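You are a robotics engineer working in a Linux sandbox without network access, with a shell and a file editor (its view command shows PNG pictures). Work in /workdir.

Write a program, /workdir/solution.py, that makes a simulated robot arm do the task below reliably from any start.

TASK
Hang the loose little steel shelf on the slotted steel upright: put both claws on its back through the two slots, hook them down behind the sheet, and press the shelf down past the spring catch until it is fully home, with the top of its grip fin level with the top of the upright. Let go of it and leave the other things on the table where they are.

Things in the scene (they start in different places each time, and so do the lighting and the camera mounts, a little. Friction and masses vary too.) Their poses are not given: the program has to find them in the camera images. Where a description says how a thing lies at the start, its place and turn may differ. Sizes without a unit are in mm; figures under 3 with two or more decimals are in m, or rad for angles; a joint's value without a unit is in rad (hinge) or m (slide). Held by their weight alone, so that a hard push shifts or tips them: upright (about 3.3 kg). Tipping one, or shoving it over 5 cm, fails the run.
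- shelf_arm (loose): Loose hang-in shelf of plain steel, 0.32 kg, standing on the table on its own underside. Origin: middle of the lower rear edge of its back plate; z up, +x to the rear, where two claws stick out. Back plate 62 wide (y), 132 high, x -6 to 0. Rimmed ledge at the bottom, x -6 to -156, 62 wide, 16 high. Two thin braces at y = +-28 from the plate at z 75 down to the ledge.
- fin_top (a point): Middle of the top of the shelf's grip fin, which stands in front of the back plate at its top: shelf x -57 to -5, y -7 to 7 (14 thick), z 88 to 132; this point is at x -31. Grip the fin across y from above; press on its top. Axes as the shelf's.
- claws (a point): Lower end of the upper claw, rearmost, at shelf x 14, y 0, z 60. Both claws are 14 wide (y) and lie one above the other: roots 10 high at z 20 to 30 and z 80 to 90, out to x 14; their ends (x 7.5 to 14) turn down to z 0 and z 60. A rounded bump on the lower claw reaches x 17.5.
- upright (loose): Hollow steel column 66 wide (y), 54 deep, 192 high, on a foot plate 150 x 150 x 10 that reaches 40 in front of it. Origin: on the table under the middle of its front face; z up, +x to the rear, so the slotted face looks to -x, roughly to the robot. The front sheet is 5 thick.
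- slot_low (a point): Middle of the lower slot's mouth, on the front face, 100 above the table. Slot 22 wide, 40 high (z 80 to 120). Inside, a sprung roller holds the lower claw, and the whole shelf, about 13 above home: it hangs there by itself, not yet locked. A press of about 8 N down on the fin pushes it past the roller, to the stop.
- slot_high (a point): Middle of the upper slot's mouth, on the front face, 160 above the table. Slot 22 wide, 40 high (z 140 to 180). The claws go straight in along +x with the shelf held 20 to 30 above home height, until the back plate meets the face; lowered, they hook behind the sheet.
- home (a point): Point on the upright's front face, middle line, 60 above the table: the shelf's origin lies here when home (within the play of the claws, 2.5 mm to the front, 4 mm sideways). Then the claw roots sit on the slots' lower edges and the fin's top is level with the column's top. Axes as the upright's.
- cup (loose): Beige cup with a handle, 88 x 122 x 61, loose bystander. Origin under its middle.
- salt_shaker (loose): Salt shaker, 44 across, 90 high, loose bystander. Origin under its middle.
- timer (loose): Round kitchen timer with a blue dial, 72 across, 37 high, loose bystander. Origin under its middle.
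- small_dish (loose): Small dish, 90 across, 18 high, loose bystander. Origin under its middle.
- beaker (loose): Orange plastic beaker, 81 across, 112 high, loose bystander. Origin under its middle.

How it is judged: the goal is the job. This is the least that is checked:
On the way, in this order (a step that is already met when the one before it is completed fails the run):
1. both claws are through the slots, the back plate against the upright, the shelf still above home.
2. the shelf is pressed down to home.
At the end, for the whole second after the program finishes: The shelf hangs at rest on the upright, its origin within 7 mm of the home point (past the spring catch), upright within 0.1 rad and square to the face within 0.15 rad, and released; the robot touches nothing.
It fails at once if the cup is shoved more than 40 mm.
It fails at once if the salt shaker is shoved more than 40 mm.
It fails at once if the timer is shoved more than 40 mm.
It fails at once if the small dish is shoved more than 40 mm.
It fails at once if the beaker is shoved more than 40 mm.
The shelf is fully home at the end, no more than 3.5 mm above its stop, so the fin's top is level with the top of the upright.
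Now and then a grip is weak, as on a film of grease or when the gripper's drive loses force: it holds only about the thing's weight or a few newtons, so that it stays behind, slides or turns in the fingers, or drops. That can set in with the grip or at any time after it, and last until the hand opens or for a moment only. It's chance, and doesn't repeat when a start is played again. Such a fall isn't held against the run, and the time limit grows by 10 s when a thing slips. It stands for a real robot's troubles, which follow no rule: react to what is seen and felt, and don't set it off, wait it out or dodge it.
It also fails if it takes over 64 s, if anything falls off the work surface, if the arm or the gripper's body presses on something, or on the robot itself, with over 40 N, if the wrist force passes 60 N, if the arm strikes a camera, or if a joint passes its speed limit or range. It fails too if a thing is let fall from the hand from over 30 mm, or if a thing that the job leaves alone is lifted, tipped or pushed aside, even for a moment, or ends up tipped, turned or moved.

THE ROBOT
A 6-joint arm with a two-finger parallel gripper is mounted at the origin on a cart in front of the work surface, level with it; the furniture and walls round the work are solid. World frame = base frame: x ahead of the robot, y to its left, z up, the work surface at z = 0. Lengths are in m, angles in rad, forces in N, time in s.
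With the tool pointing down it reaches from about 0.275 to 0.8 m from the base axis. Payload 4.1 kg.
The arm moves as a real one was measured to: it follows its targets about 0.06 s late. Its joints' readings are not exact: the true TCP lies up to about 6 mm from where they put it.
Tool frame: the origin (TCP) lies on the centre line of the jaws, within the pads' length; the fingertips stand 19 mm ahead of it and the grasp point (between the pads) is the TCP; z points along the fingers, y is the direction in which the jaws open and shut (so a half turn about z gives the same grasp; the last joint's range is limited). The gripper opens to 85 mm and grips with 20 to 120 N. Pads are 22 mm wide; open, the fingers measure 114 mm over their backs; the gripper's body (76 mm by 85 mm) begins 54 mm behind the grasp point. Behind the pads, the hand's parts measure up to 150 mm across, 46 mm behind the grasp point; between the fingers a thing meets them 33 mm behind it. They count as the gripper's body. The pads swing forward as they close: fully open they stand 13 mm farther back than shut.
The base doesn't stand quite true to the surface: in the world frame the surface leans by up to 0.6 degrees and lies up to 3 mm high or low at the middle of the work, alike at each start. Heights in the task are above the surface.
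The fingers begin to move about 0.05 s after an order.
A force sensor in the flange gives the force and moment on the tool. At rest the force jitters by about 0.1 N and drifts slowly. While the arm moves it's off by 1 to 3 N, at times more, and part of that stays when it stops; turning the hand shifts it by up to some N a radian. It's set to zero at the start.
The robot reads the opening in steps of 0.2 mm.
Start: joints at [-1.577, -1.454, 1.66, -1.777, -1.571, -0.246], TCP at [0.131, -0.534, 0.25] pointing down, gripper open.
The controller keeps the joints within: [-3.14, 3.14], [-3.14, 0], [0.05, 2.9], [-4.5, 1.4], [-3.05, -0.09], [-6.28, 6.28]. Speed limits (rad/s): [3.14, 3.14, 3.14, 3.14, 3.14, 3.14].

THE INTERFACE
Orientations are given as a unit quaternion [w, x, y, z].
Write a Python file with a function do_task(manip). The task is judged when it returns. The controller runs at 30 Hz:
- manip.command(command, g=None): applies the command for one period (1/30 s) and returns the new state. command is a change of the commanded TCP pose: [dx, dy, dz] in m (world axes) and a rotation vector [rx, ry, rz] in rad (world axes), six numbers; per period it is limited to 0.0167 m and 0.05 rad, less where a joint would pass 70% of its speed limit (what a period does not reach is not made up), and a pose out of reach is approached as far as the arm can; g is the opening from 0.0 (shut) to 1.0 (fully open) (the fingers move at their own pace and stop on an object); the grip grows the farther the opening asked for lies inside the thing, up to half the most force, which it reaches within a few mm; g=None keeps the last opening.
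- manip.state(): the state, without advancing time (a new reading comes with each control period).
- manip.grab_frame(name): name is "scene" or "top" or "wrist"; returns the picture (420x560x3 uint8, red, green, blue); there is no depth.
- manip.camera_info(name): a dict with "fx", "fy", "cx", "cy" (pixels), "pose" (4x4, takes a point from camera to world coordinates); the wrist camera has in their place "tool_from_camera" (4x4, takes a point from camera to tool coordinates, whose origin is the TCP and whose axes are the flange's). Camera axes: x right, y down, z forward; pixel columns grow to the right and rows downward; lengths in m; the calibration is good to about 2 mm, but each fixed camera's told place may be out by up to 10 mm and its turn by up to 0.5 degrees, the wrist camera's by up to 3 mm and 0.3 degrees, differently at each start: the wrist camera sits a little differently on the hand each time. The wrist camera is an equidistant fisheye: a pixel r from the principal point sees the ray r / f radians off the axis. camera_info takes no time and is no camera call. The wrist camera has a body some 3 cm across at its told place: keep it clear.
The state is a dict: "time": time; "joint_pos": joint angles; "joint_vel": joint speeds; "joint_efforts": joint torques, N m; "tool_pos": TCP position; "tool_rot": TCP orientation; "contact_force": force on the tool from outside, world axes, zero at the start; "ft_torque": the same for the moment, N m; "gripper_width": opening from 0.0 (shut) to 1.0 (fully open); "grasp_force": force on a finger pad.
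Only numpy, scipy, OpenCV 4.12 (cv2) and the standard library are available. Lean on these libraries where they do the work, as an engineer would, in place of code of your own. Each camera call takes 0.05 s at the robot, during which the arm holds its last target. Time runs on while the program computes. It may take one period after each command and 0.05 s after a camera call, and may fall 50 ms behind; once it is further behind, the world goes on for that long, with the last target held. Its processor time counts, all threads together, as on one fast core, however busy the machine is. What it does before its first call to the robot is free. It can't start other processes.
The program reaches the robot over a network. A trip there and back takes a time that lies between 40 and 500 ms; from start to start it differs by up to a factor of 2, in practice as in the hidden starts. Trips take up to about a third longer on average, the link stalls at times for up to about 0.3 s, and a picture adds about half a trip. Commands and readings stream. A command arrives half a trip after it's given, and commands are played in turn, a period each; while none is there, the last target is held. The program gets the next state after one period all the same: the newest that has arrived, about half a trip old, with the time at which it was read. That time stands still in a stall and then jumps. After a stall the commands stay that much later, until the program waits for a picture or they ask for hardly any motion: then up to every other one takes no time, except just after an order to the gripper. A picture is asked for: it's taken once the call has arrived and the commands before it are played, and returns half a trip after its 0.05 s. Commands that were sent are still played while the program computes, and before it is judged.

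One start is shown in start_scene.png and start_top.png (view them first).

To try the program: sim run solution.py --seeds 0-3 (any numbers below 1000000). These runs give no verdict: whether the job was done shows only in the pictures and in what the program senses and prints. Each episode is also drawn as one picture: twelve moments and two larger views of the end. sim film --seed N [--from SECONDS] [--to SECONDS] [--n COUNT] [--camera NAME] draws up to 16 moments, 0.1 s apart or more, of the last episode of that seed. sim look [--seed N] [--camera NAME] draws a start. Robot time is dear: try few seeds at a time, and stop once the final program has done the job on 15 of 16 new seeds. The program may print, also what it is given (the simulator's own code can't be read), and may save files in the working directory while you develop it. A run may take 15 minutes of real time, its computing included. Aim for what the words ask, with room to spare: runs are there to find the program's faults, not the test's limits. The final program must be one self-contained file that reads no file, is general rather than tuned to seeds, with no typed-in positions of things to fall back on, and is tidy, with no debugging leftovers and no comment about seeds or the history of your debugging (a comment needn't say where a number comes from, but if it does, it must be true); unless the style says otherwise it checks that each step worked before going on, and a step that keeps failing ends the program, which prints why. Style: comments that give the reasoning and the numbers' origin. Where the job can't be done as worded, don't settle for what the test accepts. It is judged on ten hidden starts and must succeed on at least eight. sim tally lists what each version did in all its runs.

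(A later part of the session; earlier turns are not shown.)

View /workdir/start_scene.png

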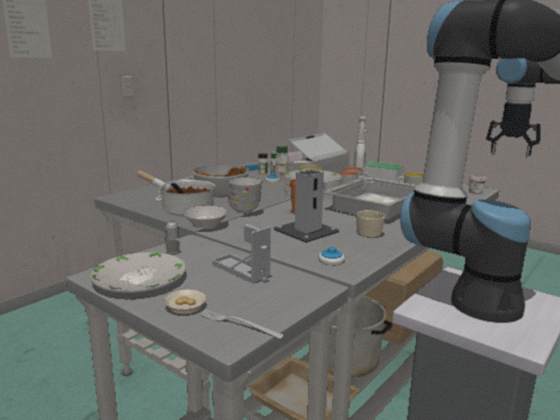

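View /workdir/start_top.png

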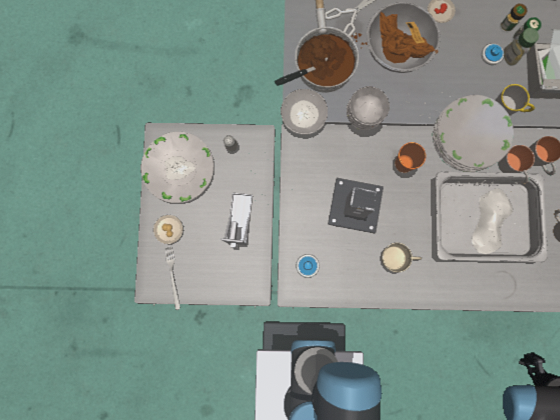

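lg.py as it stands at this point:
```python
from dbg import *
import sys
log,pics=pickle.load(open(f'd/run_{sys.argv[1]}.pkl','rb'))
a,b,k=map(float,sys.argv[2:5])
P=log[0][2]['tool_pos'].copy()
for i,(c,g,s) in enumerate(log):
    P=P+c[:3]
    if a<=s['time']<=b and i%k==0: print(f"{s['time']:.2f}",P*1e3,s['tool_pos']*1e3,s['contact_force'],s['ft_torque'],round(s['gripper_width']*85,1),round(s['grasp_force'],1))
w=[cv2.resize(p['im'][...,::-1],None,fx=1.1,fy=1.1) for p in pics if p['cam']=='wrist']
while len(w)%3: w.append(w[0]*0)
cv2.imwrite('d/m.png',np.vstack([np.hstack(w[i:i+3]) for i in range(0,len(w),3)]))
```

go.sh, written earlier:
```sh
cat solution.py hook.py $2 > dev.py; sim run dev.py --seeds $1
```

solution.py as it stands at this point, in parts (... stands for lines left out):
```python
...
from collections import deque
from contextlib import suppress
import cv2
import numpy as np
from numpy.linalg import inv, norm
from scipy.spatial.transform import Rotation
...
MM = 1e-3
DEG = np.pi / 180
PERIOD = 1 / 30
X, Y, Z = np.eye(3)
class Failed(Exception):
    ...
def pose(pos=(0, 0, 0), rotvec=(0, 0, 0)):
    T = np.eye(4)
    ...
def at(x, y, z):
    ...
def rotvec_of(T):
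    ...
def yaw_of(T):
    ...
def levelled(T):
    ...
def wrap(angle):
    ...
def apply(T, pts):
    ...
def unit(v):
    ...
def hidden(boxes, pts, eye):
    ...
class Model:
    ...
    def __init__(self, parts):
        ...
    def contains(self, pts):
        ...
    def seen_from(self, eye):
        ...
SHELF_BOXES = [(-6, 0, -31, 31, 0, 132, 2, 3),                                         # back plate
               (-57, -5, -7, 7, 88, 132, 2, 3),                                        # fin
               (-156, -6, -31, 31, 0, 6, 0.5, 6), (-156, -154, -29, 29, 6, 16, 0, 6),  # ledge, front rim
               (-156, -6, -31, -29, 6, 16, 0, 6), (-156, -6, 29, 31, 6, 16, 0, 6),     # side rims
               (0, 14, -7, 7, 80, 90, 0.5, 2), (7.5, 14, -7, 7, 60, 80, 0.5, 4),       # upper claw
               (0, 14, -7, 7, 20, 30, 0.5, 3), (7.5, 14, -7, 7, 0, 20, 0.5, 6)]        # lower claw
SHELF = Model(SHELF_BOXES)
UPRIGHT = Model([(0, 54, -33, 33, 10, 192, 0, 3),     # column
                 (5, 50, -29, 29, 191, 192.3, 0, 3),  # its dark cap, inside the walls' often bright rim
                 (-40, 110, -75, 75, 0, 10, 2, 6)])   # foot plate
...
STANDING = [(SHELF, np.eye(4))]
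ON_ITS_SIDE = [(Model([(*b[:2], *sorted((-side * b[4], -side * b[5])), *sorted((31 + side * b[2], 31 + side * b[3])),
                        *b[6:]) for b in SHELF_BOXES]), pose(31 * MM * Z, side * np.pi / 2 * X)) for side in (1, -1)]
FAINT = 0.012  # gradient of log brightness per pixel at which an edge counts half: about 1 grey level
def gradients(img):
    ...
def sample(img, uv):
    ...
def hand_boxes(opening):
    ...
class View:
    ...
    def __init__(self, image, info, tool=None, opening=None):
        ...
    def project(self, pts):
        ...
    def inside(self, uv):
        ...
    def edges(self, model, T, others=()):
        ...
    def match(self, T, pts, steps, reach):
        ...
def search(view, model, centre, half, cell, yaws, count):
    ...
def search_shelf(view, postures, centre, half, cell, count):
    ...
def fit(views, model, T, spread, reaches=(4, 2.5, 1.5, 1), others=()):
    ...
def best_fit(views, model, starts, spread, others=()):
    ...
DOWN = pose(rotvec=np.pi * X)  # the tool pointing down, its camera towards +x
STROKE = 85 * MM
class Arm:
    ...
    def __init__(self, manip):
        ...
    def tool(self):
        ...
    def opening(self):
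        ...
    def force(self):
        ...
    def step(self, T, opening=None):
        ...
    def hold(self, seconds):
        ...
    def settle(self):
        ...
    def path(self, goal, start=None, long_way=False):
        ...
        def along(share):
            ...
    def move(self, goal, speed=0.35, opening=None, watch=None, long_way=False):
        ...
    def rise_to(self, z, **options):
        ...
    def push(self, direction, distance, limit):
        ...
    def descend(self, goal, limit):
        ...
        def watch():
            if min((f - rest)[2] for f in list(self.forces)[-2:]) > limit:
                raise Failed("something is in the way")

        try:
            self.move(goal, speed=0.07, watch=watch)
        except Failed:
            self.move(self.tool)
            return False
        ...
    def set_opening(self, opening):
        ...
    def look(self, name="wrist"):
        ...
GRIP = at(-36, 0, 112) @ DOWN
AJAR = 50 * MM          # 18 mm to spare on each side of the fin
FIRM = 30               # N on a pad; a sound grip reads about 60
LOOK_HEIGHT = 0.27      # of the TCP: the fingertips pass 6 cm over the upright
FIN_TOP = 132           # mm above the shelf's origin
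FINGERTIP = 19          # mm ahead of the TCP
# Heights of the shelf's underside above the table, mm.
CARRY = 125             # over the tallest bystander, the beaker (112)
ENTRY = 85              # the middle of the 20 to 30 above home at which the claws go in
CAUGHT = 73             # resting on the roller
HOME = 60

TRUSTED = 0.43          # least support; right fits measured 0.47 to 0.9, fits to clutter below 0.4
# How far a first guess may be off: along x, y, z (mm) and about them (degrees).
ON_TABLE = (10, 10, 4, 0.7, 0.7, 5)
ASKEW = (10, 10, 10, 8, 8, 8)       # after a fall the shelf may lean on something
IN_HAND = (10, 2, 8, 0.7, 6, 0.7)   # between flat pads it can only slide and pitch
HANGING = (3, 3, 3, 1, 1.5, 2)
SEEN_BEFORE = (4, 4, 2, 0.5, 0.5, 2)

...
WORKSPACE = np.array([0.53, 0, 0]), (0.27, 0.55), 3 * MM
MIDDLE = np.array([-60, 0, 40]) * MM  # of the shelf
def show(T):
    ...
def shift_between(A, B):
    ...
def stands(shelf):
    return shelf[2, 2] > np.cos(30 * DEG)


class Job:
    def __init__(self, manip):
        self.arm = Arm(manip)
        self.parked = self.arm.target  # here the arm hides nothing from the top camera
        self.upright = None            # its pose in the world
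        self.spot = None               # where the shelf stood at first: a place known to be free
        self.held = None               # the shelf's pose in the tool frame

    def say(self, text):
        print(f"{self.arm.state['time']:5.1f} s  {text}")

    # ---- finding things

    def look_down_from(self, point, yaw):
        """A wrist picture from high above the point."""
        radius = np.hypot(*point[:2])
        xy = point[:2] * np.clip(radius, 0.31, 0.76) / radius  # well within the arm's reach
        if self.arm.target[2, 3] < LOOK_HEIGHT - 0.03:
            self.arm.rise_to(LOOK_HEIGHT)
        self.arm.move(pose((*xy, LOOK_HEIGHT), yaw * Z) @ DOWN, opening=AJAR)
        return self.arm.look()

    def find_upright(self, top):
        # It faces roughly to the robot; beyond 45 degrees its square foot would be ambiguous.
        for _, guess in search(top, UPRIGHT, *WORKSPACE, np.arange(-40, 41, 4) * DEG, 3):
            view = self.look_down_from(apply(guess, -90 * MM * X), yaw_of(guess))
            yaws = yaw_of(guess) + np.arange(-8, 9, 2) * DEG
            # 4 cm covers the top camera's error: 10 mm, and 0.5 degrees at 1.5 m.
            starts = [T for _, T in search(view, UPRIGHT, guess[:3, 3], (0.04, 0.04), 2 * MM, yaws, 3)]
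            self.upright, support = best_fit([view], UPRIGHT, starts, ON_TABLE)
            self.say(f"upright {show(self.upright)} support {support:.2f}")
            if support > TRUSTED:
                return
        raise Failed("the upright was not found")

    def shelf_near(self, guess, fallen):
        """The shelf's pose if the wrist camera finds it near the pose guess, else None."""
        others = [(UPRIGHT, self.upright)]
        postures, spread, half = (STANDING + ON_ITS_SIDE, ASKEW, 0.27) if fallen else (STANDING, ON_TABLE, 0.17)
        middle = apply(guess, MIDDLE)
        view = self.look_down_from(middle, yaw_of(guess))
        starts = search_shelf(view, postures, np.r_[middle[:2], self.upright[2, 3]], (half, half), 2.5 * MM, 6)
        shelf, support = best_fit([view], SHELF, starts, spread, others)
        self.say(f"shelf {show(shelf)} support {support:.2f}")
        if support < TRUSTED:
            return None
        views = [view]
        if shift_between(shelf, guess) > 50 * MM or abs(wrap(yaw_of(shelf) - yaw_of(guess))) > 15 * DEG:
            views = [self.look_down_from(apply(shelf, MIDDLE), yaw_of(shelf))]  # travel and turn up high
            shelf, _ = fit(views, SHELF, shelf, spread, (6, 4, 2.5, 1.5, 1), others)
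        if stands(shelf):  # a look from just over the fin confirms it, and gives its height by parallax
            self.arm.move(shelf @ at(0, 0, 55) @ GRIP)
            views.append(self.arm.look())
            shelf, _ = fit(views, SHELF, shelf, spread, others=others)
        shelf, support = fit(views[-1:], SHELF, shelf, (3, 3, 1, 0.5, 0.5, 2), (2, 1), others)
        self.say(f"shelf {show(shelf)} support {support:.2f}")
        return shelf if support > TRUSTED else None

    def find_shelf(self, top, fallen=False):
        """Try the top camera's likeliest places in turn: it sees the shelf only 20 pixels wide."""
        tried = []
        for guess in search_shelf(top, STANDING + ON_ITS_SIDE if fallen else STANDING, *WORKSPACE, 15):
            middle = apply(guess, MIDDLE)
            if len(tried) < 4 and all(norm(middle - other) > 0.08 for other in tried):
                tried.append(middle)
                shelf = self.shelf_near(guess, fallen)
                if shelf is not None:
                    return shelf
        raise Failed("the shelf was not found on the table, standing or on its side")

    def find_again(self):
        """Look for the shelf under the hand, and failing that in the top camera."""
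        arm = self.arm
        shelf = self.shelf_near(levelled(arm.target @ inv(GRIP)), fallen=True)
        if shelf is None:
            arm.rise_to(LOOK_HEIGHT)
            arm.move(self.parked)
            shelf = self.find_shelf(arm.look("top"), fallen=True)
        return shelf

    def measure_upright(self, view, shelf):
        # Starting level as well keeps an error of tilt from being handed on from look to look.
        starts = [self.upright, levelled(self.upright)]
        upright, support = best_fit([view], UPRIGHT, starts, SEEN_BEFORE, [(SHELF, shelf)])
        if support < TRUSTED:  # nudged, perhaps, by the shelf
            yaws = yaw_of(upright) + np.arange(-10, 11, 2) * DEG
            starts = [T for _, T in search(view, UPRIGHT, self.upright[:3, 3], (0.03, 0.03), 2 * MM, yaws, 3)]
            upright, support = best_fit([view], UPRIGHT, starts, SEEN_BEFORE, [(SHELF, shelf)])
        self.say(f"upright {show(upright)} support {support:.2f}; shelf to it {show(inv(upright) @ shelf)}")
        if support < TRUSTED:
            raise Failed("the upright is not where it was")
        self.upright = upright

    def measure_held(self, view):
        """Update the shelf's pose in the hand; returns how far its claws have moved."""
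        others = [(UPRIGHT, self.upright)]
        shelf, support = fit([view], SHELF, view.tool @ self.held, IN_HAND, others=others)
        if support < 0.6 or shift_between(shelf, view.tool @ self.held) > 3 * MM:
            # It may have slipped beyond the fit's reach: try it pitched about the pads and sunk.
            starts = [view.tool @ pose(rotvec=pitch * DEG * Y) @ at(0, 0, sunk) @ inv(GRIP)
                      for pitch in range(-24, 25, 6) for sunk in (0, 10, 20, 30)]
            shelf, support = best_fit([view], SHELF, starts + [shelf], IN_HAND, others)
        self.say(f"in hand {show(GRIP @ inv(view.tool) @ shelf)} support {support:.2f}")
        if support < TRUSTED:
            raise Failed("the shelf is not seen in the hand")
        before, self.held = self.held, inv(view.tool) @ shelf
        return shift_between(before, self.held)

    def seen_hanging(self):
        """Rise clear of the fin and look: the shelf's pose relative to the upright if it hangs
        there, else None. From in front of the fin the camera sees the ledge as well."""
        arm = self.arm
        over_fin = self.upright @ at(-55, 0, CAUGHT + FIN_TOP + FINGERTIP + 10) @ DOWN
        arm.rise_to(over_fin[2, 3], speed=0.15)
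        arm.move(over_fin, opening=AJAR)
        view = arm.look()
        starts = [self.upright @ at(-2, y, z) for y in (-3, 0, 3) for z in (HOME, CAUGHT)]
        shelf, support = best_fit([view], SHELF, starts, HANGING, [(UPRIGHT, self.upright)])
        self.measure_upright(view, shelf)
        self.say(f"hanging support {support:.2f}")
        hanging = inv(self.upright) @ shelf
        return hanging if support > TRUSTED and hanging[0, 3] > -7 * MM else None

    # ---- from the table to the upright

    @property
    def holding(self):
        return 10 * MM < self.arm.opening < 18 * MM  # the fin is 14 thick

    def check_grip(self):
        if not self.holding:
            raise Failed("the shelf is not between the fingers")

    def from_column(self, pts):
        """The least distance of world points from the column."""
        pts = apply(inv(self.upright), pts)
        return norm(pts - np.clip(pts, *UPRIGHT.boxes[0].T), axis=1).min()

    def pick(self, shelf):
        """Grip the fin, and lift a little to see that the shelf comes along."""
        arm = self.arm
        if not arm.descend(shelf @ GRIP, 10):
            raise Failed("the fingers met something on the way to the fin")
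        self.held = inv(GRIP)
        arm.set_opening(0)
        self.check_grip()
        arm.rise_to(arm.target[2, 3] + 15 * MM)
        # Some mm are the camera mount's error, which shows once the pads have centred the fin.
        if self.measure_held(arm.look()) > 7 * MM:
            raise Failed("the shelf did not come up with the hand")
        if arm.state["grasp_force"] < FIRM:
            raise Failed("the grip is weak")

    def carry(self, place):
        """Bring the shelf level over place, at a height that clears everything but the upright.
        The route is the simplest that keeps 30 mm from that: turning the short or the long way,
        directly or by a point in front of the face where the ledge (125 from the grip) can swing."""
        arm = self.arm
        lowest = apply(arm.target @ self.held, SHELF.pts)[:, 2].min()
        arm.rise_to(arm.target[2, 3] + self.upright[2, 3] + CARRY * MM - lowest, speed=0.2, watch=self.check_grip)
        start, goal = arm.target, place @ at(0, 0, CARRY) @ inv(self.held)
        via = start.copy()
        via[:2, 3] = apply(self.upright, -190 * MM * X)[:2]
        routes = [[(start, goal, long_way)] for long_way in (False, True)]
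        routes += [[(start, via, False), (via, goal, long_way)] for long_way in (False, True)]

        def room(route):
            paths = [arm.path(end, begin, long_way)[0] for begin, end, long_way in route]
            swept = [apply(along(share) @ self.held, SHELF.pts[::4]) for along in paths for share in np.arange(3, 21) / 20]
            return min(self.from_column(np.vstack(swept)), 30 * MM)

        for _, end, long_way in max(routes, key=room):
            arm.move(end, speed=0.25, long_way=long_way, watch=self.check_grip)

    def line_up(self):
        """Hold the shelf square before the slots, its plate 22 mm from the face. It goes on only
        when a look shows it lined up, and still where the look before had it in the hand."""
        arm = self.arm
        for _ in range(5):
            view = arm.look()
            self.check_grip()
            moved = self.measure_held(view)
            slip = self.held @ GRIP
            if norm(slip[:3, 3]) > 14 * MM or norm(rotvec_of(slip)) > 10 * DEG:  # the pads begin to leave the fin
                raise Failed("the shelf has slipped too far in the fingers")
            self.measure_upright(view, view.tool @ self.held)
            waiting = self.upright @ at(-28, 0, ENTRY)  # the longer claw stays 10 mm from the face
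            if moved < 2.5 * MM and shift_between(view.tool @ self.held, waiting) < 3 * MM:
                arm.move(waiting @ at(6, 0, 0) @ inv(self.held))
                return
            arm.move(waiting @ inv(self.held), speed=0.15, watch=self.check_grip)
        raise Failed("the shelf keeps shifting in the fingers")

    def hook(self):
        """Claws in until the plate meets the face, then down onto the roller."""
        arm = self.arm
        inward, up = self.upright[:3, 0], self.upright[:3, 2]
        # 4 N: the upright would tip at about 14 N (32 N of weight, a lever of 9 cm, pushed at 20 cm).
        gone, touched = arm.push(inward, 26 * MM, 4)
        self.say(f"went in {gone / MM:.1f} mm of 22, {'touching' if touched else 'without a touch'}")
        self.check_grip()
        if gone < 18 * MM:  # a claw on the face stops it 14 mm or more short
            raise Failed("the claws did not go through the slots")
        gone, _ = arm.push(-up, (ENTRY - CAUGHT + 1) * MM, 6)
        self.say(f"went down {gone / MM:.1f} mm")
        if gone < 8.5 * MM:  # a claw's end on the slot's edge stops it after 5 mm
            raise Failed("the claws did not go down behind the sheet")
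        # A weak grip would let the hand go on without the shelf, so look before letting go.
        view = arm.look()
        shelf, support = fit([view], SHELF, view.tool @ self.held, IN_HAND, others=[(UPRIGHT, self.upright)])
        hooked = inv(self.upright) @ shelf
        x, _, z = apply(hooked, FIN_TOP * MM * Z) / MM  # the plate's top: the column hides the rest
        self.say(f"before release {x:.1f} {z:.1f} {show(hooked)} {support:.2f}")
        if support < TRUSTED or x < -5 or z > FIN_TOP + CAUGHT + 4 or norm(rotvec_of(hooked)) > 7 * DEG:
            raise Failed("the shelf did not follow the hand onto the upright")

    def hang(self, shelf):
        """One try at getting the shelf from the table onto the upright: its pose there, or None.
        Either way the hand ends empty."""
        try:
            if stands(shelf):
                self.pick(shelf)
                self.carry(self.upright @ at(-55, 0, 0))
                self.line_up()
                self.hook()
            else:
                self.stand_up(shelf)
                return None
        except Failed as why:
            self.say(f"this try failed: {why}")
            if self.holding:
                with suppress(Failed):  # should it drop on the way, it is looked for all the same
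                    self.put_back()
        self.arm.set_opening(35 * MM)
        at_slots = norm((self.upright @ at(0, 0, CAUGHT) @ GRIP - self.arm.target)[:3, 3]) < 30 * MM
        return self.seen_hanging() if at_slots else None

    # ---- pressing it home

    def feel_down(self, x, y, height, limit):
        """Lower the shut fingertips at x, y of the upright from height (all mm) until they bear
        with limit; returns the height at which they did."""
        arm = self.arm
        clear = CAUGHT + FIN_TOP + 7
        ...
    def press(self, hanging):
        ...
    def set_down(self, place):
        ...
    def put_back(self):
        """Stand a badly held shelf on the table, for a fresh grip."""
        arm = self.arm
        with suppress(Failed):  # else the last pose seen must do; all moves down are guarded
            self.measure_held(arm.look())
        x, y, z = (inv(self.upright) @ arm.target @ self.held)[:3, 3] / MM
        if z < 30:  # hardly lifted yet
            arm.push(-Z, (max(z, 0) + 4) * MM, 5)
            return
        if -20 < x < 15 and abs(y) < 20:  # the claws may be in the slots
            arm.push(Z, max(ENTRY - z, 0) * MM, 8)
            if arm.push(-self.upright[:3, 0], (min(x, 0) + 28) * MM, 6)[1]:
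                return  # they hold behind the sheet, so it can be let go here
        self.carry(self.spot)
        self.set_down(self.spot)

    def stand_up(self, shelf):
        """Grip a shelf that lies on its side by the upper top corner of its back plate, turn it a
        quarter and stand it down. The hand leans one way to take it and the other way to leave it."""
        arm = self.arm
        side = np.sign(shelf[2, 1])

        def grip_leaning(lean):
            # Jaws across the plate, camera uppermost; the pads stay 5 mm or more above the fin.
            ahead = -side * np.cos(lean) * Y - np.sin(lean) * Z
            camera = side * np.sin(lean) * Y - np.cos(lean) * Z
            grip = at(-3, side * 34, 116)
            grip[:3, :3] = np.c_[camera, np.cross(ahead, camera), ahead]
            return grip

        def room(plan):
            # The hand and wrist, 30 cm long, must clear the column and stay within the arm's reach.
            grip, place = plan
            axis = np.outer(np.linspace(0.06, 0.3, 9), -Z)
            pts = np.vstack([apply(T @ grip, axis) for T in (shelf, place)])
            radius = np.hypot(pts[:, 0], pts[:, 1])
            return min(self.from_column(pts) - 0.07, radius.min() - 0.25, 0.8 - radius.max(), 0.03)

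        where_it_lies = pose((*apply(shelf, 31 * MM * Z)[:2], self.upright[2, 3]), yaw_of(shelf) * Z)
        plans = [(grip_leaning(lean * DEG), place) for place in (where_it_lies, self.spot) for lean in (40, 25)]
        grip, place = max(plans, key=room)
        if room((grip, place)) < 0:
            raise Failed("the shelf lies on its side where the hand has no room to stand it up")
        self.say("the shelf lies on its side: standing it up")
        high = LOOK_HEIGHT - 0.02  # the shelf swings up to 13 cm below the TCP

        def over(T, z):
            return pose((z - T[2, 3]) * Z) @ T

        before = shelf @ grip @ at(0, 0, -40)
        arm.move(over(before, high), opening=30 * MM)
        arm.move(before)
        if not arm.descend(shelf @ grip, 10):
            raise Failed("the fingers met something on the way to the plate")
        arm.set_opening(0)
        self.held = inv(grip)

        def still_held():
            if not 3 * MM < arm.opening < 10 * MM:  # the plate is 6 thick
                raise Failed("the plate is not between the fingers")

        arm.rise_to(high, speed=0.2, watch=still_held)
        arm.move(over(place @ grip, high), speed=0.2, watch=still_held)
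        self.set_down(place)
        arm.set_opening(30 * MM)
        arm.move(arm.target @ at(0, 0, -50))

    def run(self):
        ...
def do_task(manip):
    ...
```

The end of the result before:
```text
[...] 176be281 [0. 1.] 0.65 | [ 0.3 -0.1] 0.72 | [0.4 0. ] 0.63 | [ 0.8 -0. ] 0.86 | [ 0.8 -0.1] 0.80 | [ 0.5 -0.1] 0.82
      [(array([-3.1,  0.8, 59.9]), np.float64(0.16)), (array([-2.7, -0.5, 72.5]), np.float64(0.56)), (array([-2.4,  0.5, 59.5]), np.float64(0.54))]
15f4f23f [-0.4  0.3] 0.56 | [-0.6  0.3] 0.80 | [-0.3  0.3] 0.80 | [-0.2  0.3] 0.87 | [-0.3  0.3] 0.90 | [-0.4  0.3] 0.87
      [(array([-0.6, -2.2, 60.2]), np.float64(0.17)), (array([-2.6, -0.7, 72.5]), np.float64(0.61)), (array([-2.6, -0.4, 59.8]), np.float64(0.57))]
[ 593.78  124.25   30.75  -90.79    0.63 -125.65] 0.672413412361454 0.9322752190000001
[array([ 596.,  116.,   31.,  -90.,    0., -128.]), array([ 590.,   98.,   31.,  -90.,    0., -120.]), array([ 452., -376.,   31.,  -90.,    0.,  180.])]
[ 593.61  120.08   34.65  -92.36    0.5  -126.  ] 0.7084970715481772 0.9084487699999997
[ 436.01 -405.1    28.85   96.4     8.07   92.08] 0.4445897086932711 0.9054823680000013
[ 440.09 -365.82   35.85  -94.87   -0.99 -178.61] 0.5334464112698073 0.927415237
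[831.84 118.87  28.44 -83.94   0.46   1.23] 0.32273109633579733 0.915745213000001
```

```bash
cd /workdir; cat > ed.py <<'E'
s=open('solution.py').read()
def rep(a,b):
    global s
    assert a in s,a
    s=s.replace(a,b)
rep('''TRUSTED = 0.43          # least support; right fits measured 0.47 to 0.9, fits to clutter below 0.4
''','''# Least support for a fit; right ones measure 0.47 to 0.9. The more freedom a fit has, the better
# it can match clutter, so the more is asked of it.
THERE = 0.33            # a part at a known place
TRUSTED = 0.43          # a part searched for, or moved in the hand
TOPPLED = 0.57          # the shelf on its side, whose outline a tray's corner mimics
''')
rep('''            self.upright, support = best_fit([view], UPRIGHT, starts, ON_TABLE)
            self.say(f"upright {show(self.upright)} support {support:.2f}")
            if support > TRUSTED:
''','''            upright, support = best_fit([view], UPRIGHT, starts, ON_TABLE)
            self.say(f"upright {show(upright)} support {support:.2f}")
            if support > TRUSTED:
                self.upright = levelled(upright)  # its slight tilt is measured from close by, later
''')
rep("        if support < TRUSTED:  # nudged","        if support < THERE:  # nudged")
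rep('''        if support < TRUSTED:
            raise Failed("the upright is not''','''        if support < THERE:
            raise Failed("the upright is not''')
rep("hanging if support > TRUSTED and","hanging if support > THERE and")
rep("return shelf if support > TRUSTED else None","return shelf if support > (TRUSTED if stands(shelf) else TOPPLED) else None")
a=s.index("        # A weak grip would let");b=s.index("    # ---- pressing it home")
s=s[:a]+'''        # A weak grip would let the hand go on without the shelf, so look before letting go.
        view = arm.look()
        shelf, support = fit([view], SHELF, view.tool @ self.held, IN_HAND, others=[(UPRIGHT, self.upright)])
        if support < TRUSTED or not self.is_hooked(shelf):
            self.measure_held(view)
            if not self.is_hooked(view.tool @ self.held):
                raise Failed("the shelf did not follow the hand onto the upright")

    def is_hooked(self, shelf):
        """Judged mainly by the plate's top, since the column hides the rest from the camera."""
        shelf = inv(self.upright) @ shelf
        x, _, z = apply(shelf, FIN_TOP * MM * Z) / MM
        self.say(f"before release {x:.1f} {z:.1f} {show(shelf)}")
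        return x > -5 and HOME - 5 < z - FIN_TOP < CAUGHT + 4 and norm(rotvec_of(shelf)) < 7 * DEG

    def hang(self, shelf):
        """One try at getting the shelf from the table onto the upright: its pose there, or None.
        Either way the hand ends empty."""
        may_hang = False
        try:
            if stands(shelf):
                self.pick(shelf)
                self.carry(self.upright @ at(-55, 0, 0))
                self.line_up()
                may_hang = True
                self.hook()
            else:
                self.stand_up(shelf)
        except Failed as why:
            self.say(f"this try failed: {why}")
            with suppress(Failed):  # should it drop on the way, it is looked for all the same
                if self.holding and self.put_back():
                    may_hang = False
        self.arm.set_opening(35 * MM)
        return self.seen_hanging() if may_hang else None

'''+s[b:]
rep('''"""Stand a badly held shelf on the table, for a fresh grip."""''','''"""Stand a badly held shelf on the table for a fresh grip; False if it is hooked after all."""''')
rep('''            arm.push(-Z, (max(z, 0) + 4) * MM, 5)
            return
''','''            arm.push(-Z, (max(z, 0) + 4) * MM, 5)
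            return True
''')
rep("                return  # they hold behind the sheet, so it can be let go here","                return False")
rep('''        self.set_down(self.spot)
''','''        self.set_down(self.spot)
        return True
''')
rep('''        arm.set_opening(30 * MM)
        arm.move(arm.target @ at(0, 0, -50))''','''        arm.set_opening(35 * MM)
        arm.move(arm.target @ at(0, 0, -50))''')
rep("opening=30 * MM)","opening=35 * MM)")
open('solution.py','w').write(s)
E
python3 ed.py; echo "'carry',50,6,0.19" > inj.txt; bash go.sh 6-8 inj.py
```

```text
seed 6: ran (24.86 s, 3.67 s of it while the program computed)
  peaks (forces smoothed over 0.04 s; joint_speed as a share of its limit): {'wrist_N': 4.17, 'joint_speed': 0.48}
  printed:
    key 165eea83
      3.6 s  upright [644.7 -89.4   1.5  -1.    0.3  -0.4] support 0.63
      6.8 s  shelf [429.3 178.7  -3.4   0.4   0.2 -91.2] support 0.67
      8.1 s  shelf [428.2 178.5  -0.5   0.2   0.1 -92. ] support 0.71
     10.6 s  in hand [ 0.3 -1.1  1.9  0.1 -0.1  0.1] support 0.78
    INJECT
     12.7 s  this try failed: the shelf is not between the fingers
     14.2 s  shelf [618.9  92.   32.4 -44.5  98.6 -97.2] support 0.72
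     17.8 s  shelf [620.4  90.3  36.2 -46.8 100.6 -95.1] support 0.62
     17.8 s  this try failed: the shelf lies on its side where the hand has no room to stand it up
     18.8 s  shelf [620.2  90.8  34.6 -47.2  99.2 -99. ] support 0.64
     20.5 s  shelf [621.1  90.8  30.9 -46.   99.9 -96.8] support 0.64
     20.5 s  this try failed: the shelf lies on its side where the hand has no room to stand it up
     21.5 s  shelf [620.8  91.2  35.8 -47.8  99.3 -98.8] support 0.63
     23.2 s  shelf [621.1  91.1  31.6 -45.7 100.6 -96.6] support 0.65
     23.2 s  this try failed: the shelf lies on its side where the hand has no room to stand it up
    Stopped: four tries did not get the shelf onto the upright.
seed 7: ran (34.91 s, 2.02 s of it while the program computed)
  peaks (forces smoothed over 0.04 s; joint_speed as a share of its limit): {'wrist_N': 21.8, 'joint_speed': 0.24}
  printed:
    key 174bb0b3
      3.4 s  upright [622.4 -92.8  -0.6   0.1   0.4   6.7] support 0.79
      5.8 s  shelf [505.  226.8  -4.    0.1   0.5  12.4] support 0.59
      7.0 s  shelf [505.7 226.3  -2.    0.3   0.5  12.6] support 0.62
      9.5 s  in hand [ 0.5  0.3  1.8 -0.1  0.   0.1] support 0.75
    INJECT
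     11.6 s  this try failed: the shelf is not between the fingers
     13.1 s  shelf [522.3  85.5  -3.3  -0.2   0.4  -0.8] support 0.58
     16.0 s  shelf [523.9  86.8  -2.3   0.4   0.4  -1.8] support 0.64
     18.3 s  in hand [ 0.4  0.1  0.7 -0.2 -0.   0.3] support 0.72
     20.8 s  in hand [ 0.3  0.2  0.9 -0.2  0.   0.3] support 0.75
     20.8 s  upright [622.7 -92.8  -0.7   0.1   0.4   6.7] support 0.92; shelf to it [-56.4   0.5 124.6  -0.   -0.3   0. ]
     21.7 s  in hand [ 0.2  0.2  1.1 -0.2  0.1  0.4] support 0.75
     21.7 s  upright [623.4 -93.3  -0.4   0.1   0.3   6.7] support 0.84; shelf to it [-28.8   0.5  84.7  -0.    0.3   0.1]
     23.9 s  went in 22.3 mm of 22, touching
     25.2 s  went down 12.5 mm
     25.6 s  before release -0.1 203.7 [ 0.5  0.2 71.7  0.  -0.2  0.2]
     27.0 s  upright [623.7 -93.3  -0.6   0.1   0.5   6.6] support 0.66; shelf to it [-2.   0.3 71.8 -0.2 -0.2 -0.1]
     27.0 s  hanging support 0.61
     33.5 s  upright [623.8 -93.3  -0.5   0.1   0.4   6.6] support 0.80; shelf to it [-0.7  0.2 59.3 -0.  -1.1 -0.2]
     33.5 s  hanging support 0.60
     33.5 s  fin above the upright's top: -1.0 mm felt, -0.7 mm seen
     33.5 s  the shelf is home and the hand is clear of it
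seed 8: ran (58.13 s, 3.44 s of it while the program computed)
  peaks (forces smoothed over 0.04 s; joint_speed as a share of its limit): {'wrist_N': 24.17, 'joint_speed': 0.38}
  printed:
    key 15f03f5b
      3.2 s  upright [ 583.2 -157.5   -0.6    0.     0.4  -10.6] support 0.90
      6.0 s  shelf [531.5 285.3  -1.8   0.1   0.2  27.8] support 0.63
      7.2 s  shelf [531.7 284.8  -1.   -0.1   0.3  27.5] support 0.69
      9.8 s  in hand [ 0.3  0.3  0.8 -0.1 -0.  -0. ] support 0.76
    INJECT
     11.8 s  this try failed: the shelf is not between the fingers
     13.3 s  shelf [631.4 137.3  27.5  90.    8.9   9.6] support 0.69
     15.2 s  shelf [631.3 137.3  28.9  89.9   8.5  10.3] support 0.62
     15.2 s  the shelf lies on its side: standing it up
     32.0 s  shelf [634.3 107.9 -10.4   0.8   1.1  11.4] support 0.66
     36.7 s  shelf [633.6 111.1  -3.4   1.3   0.5  12.5] support 0.68
     39.0 s  in hand [ 1.   0.3  1.3 -0.1 -0.2 -0.1] support 0.74
     43.1 s  in hand [ 1.3  0.1 -2.8 -0.3 -0.4 -0.3] support 0.72
     43.1 s  upright [ 583.4 -157.7   -0.7   -0.1    0.4  -10.6] support 0.65; shelf to it [-56.1  -0.4 120.4   0.1  -0.6  -0.1]
     44.3 s  in hand [ 1.4  0.  -3.1 -0.3 -0.6 -0.2] support 0.73
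     44.3 s  upright [ 584.2 -157.9   -0.3   -0.     0.2  -10.7] support 0.79; shelf to it [-28.5   0.3  84.   -0.2   0.2   0.1]
     46.7 s  went in 22.4 mm of 22, touching
     48.0 s  went down 12.5 mm
     48.4 s  before release -0.0 203.2 [ 5.3 -0.2 71.3 -0.1 -2.3  0.1]
     49.9 s  upright [ 584.8 -158.3   -0.3   -0.     0.4  -10.7] support 0.76; shelf to it [-0.7  0.4 72.2  0.1 -1.2 -0. ]
     49.9 s  hanging support 0.67
     56.6 s  upright [ 585.  -158.3   -0.8    0.     0.4  -10.8] support 0.74; shelf to it [-0.5  0.3 59.8 -0.1 -1.2  0. ]
     56.6 s  hanging support 0.67
     56.6 s  fin above the upright's top: -1.1 mm felt, -0.2 mm seen
     56.6 s  the shelf is home and the hand is clear of it
seed 6 drawn, picture: /workdir/pics/film_20_6.png
seed 7 drawn, picture: /workdir/pics/film_20_7.png
seed 8 drawn, picture: /workdir/pics/film_20_8.png
3 run
```

```bash
cd /workdir; sim film --seed 8 --from 11.5 --to 33 --n 16; python3 lg.py 15f03f5b 36.5 44 8
```

View /workdir/pics/film_20_8.png

```text
picture: /workdir/pics/part_1_8.png
36.74 [601.18 100.03 150.97] [601.21 100.05 151.  ] [ 6.53  1.39 -0.19] [-0.03 -0.06 -0.05] 50.0 0.0
37.00 [601.08 100.09 147.95] [601.23 100.04 150.82] [6.58 1.16 0.03] [-0.02 -0.08 -0.06] 50.0 0.0
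37.27 [600.57 100.38 133.29] [600.91 100.23 141.15] [ 6.88  0.94 -0.03] [-0.04 -0.07 -0.08] 50.0 0.0
37.54 [599.98 100.72 116.22] [600.24 100.57 123.54] [6.38 1.99 0.52] [-0.03 -0.02 -0.07] 50.0 0.0
37.80 [599.73 100.86 108.78] [599.75 100.83 110.65] [ 6.65  1.11 -0.23] [-0.03 -0.03 -0.07] 50.0 0.0
38.08 [599.73 100.86 108.78] [599.74 100.86 108.76] [7.01 1.33 0.04] [-0.03 -0.02 -0.08] 30.7 0.0
38.34 [599.73 100.86 108.78] [599.81 100.82 108.9 ] [6.92 1.34 1.2 ] [-0.08  0.07 -0.08] 13.3 61.0
38.61 [599.73 100.86 123.78] [599.45 100.89 116.64] [ 6.65  1.92 -2.68] [-0.06 -0.03 -0.06] 13.3 60.5
39.05 [599.73 100.86 125.29] [599.58 100.88 123.48] [ 6.68  1.46 -3.01] [-0.07 -0.02 -0.08] 13.1 63.7
39.32 [599.73 100.86 157.66] [599.42 100.85 137.84] [ 7.29  1.64 -3.57] [-0.06 -0.05 -0.08] 13.1 63.7
39.58 [599.73 100.86 207.94] [599.62 100.89 184.93] [ 6.97  0.96 -3.31] [-0.06 -0.05 -0.07] 13.1 63.7
39.84 [599.73 100.86 235.61] [599.75 100.87 226.84] [ 6.73  2.01 -1.92] [-0.04 -0.04 -0.06] 13.1 63.7
40.12 [595.6   92.09 235.99] [598.66  98.83 235.76] [ 7.62  1.7  -2.91] [ 0.05 -0.07 -0.06] 13.1 63.7
40.38 [580.45  62.92 235.99] [588.68  78.53 235.67] [ 7.36  2.5  -3.63] [ 0.   -0.08 -0.07] 13.1 63.7
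40.65 [553.97  20.38 235.99] [567.38  40.97 235.72] [ 7.49  1.72 -2.55] [-0.02 -0.08 -0.06] 13.1 63.7
40.92 [517.88 -25.75 235.99] [535.31  -4.73 235.77] [ 7.82  2.05 -3.27] [-0.05 -0.05 -0.07] 13.1 63.7
41.18 [477.04 -66.56 235.99] [495.86 -48.88 235.78] [ 6.29  1.26 -3.76] [-0.08 -0.03 -0.08] 13.1 63.7
41.45 [438.68 -96.69 235.99] [455.42 -84.28 235.81] [ 7.24  2.46 -2.41] [-0.1  -0.01 -0.06] 13.1 63.7
41.72 [ 410.17 -114.87  235.99] [ 421.6  -107.9   235.83] [ 6.82  1.26 -2.65] [-0.08  0.03 -0.07] 13.1 63.7
41.98 [ 396.95 -122.22  235.99] [ 400.86 -120.    235.82] [ 7.14  1.21 -2.81] [-0.1   0.03 -0.05] 13.1 63.7
42.25 [ 418.19 -127.11  235.83] [ 400.14 -123.24  235.85] [ 5.11  1.7  -3.32] [ 0.    0.27 -0.05] 13.1 63.7
42.52 [ 477.38 -138.51  235.39] [ 450.95 -133.62  235.53] [ 6.16 -0.34 -2.47] [-0.03 -0.06 -0.09] 13.1 63.8
42.78 [ 493.04 -141.27  235.28] [ 492.4  -141.11  234.84] [ 6.57 -0.28 -2.2 ] [-0.06 -0.23 -0.07] 13.1 63.8
43.64 [ 500.15 -142.52  226.4 ] [ 493.74 -141.34  234.23] [ 3.97  0.07 -1.7 ] [ 0.02  0.14 -0.08] 13.1 63.8
43.91 [ 520.28 -145.97  201.3 ] [ 512.4  -144.58  210.83] [ 5.47  0.49 -2.86] [-0.03 -0.08 -0.07] 13.1 63.8
```

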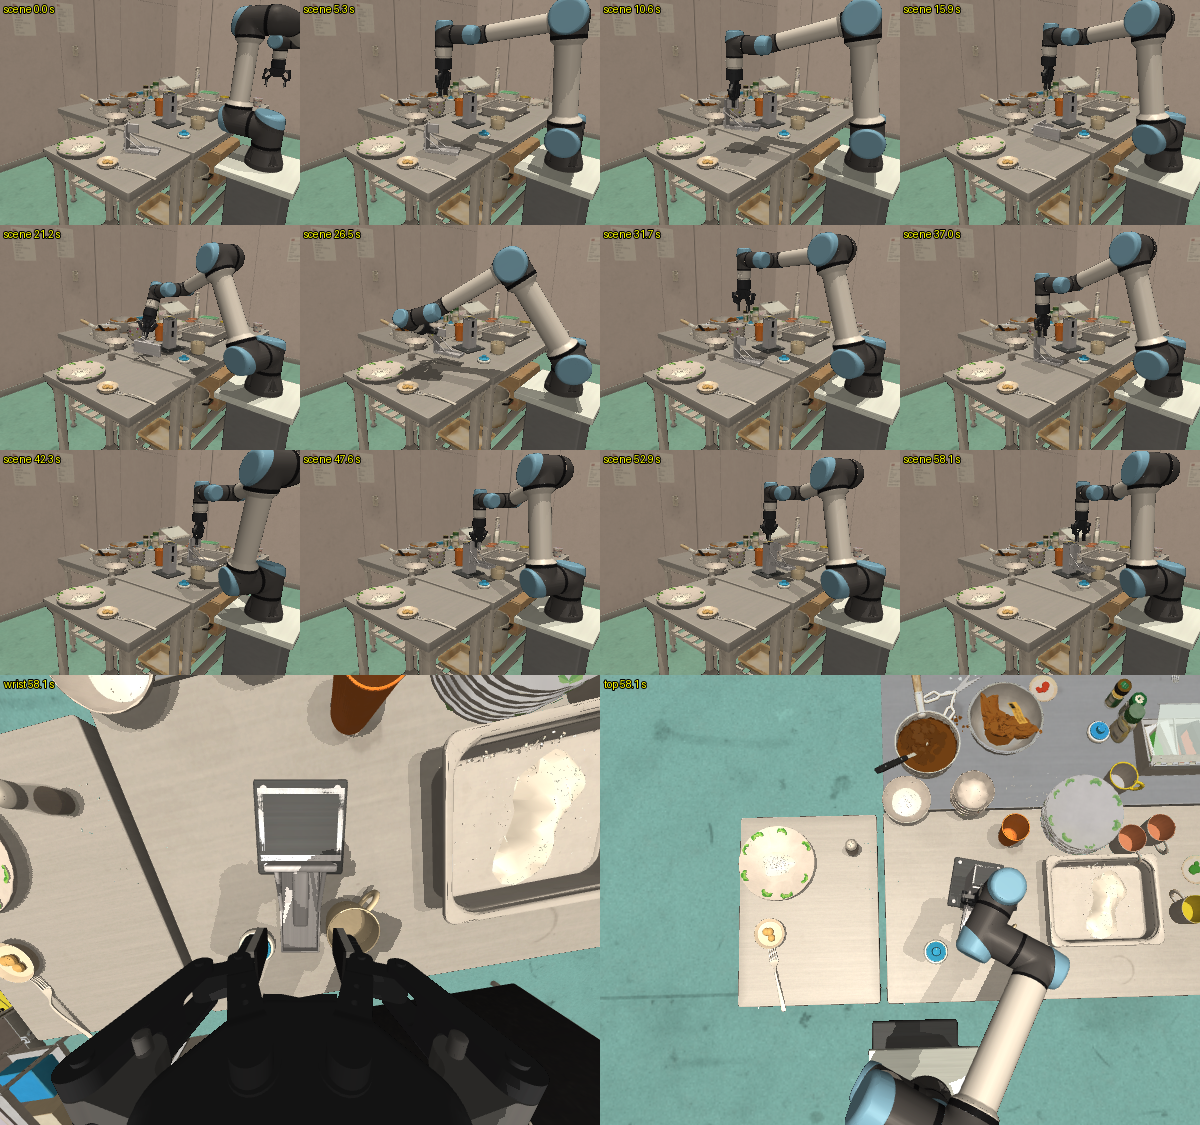

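```bash
cd /workdir; sed -i 's/arm.move(end, speed=0.25, long_way/arm.move(end, speed=0.17, long_way/' solution.py
echo "'hook',25,9999,0.161" > inj.txt; bash go.sh 15 inj.py;  echo "'hook',55,9999,0.168" > inj.txt; bash go.sh 16 inj.py; echo "'line_up',3,1,0.166" > inj.txt; bash go.sh 17 inj.py
```

```text
seed 15: ran (30.24 s, 1.41 s of it while the program computed)
  peaks (forces smoothed over 0.04 s; joint_speed as a share of its limit): {'wrist_N': 20.76, 'joint_speed': 0.24}
  printed:
    key 1658d0b7
      3.7 s  upright [664.4 -96.8  -0.2  -0.9   0.7 -12. ] support 0.48
      6.6 s  shelf [479.3 294.5  -3.    0.    0.6 -18.6] support 0.66
      7.8 s  shelf [479.8 294.5  -0.9  -0.1   0.6 -19. ] support 0.69
     10.3 s  in hand [ 0.6  2.2  2.4 -0.1  0.  -0. ] support 0.77
     15.9 s  in hand [ 0.4  2.5  2.2  0.1  0.1 -0.1] support 0.80
     15.9 s  upright [665.  -97.1   0.5   0.2   0.5 -12.1] support 0.69; shelf to it [-57.1   0.7 123.2   0.   -0.4   0. ]
     16.8 s  in hand [ 0.3  2.5  2.3  0.1  0.2 -0. ] support 0.78
     16.8 s  upright [665.5 -97.7   0.5   0.1   0.4 -12.1] support 0.80; shelf to it [-28.8   0.4  84.8  -0.    0.2   0.1]
    INJECT
     19.1 s  went in 22.6 mm of 22, touching
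     20.3 s  went down 12.5 mm
     20.7 s  before release 0.2 203.6 [ 1.4 -0.3 71.6 -0.2 -0.5  0. ]
     22.2 s  upright [666.  -97.7   0.4   0.2   0.6 -12.1] support 0.74; shelf to it [-4.1 -0.6 62.7 -0.3 -0.2 -0.1]
     22.2 s  hanging support 0.66
     28.8 s  upright [666.  -97.8   0.5   0.2   0.6 -12.1] support 0.75; shelf to it [-0.5 -0.1 58.5 -0.  -1.3 -0.3]
     28.8 s  hanging support 0.67
     28.8 s  fin above the upright's top: -1.2 mm felt, -1.5 mm seen
     28.8 s  the shelf is home and the hand is clear of it
seed 15 drawn, picture: /workdir/pics/film_21_15.png
1 run
seed 16: ran (29.53 s, 1.04 s of it while the program computed)
  peaks (forces smoothed over 0.04 s; joint_speed as a share of its limit): {'wrist_N': 21.43, 'joint_speed': 0.4}
  printed:
    key 15afa599
      4.0 s  upright [659.    4.8   0.5  -0.    0.4  -9.1] support 0.82
      7.7 s  shelf [ 530.   159.3   -2.2   -0.2    0.1 -123.6] support 0.63
      8.9 s  shelf [ 530.   159.7   -0.3   -0.2    0.2 -123.7] support 0.67
     11.3 s  in hand [-0.1 -0.1  1.  -0.1  0.  -0.1] support 0.72
     15.4 s  in hand [-0.4 -0.1  0.9 -0.2  0.1  0.1] support 0.75
     15.4 s  upright [659.3   4.6   0.5  -0.    0.3  -9.2] support 0.86; shelf to it [-56.5  -0.1 124.3  -0.   -0.2   0.2]
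     16.3 s  in hand [-0.4 -0.2  0.9 -0.2  0.1  0.1] support 0.77
     16.3 s  upright [659.8   4.5   0.7  -0.    0.2  -9. ] support 0.51; shelf to it [-28.6   0.1  84.6  -0.    0.2  -0.1]
    INJECT
     18.6 s  went in 25.9 mm of 22, without a touch
     19.7 s  went down 12.6 mm
     20.1 s  before release 3.5 201.4 [ 2.  -0.1 69.4 -0.   0.7 -0.1]
     21.6 s  upright [659.1   4.4   0.8  -0.    0.4  -9.2] support 0.84; shelf to it [-3.6  1.4 58.8  0.5  1.7  0. ]
     21.6 s  hanging support 0.61
     28.1 s  upright [659.2   4.3   0.3  -0.    0.4  -9.2] support 0.72; shelf to it [-1.2 -0.2 57.2 -0.1 -1.  -0.2]
     28.1 s  hanging support 0.59
     28.1 s  fin above the upright's top: -1.1 mm felt, -2.8 mm seen
     28.1 s  the shelf is home and the hand is clear of it
seed 16 drawn, picture: /workdir/pics/film_22_16.png
1 run
seed 17: ran (28.68 s, 1.05 s of it while the program computed)
  peaks (forces smoothed over 0.04 s; joint_speed as a share of its limit): {'wrist_N': 21.41, 'joint_speed': 0.25}
  printed:
    key 1719ddcc
      3.4 s  upright [ 629.8 -107.9    0.6    0.     0.3    5.4] support 0.89
      5.6 s  shelf [593.9 176.3  -2.4  -0.3   0.6  -1.5] support 0.58
      6.8 s  shelf [593.4 175.9  -1.5  -0.4   0.3  -1.6] support 0.67
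      9.3 s  in hand [ 0.5  0.2  2.6  0.   0.  -0. ] support 0.73
    INJECT
     14.8 s  in hand [ 0.5 -0.2  1.3 -0.1  0.  -0.3] support 0.79
     14.8 s  upright [ 630.1 -107.9    0.8    0.     0.2    5.4] support 0.92; shelf to it [-56.   -0.3 122.9  -0.1  -0.2  -0.2]
     15.7 s  in hand [ 0.5 -0.3  1.4 -0.1  0.  -0.4] support 0.77
     15.7 s  upright [ 630.6 -108.1    0.9    0.     0.1    5.4] support 0.72; shelf to it [-28.5   0.3  84.8   0.    0.2  -0.1]
     17.7 s  went in 22.5 mm of 22, touching
     18.9 s  went down 12.8 mm
     19.2 s  before release 0.2 203.8 [ 0.9 -0.2 71.8 -0.1 -0.3 -0.1]
     20.7 s  upright [ 631.3 -108.3    1.1   -0.     0.3    5.5] support 0.82; shelf to it [-4.8 -0.9 61.3 -0.3  0.  -0. ]
     20.7 s  hanging support 0.64
     27.2 s  upright [ 631.4 -108.3    0.9    0.1    0.3    5.5] support 0.61; shelf to it [-1.8  1.7 55.8  0.2 -0.8  0.1]
     27.2 s  hanging support 0.62
     27.2 s  fin above the upright's top: -1.0 mm felt, -4.2 mm seen
     27.2 s  the shelf is home and the hand is clear of it
seed 17 drawn, picture: /workdir/pics/film_23_17.png
1 run
```

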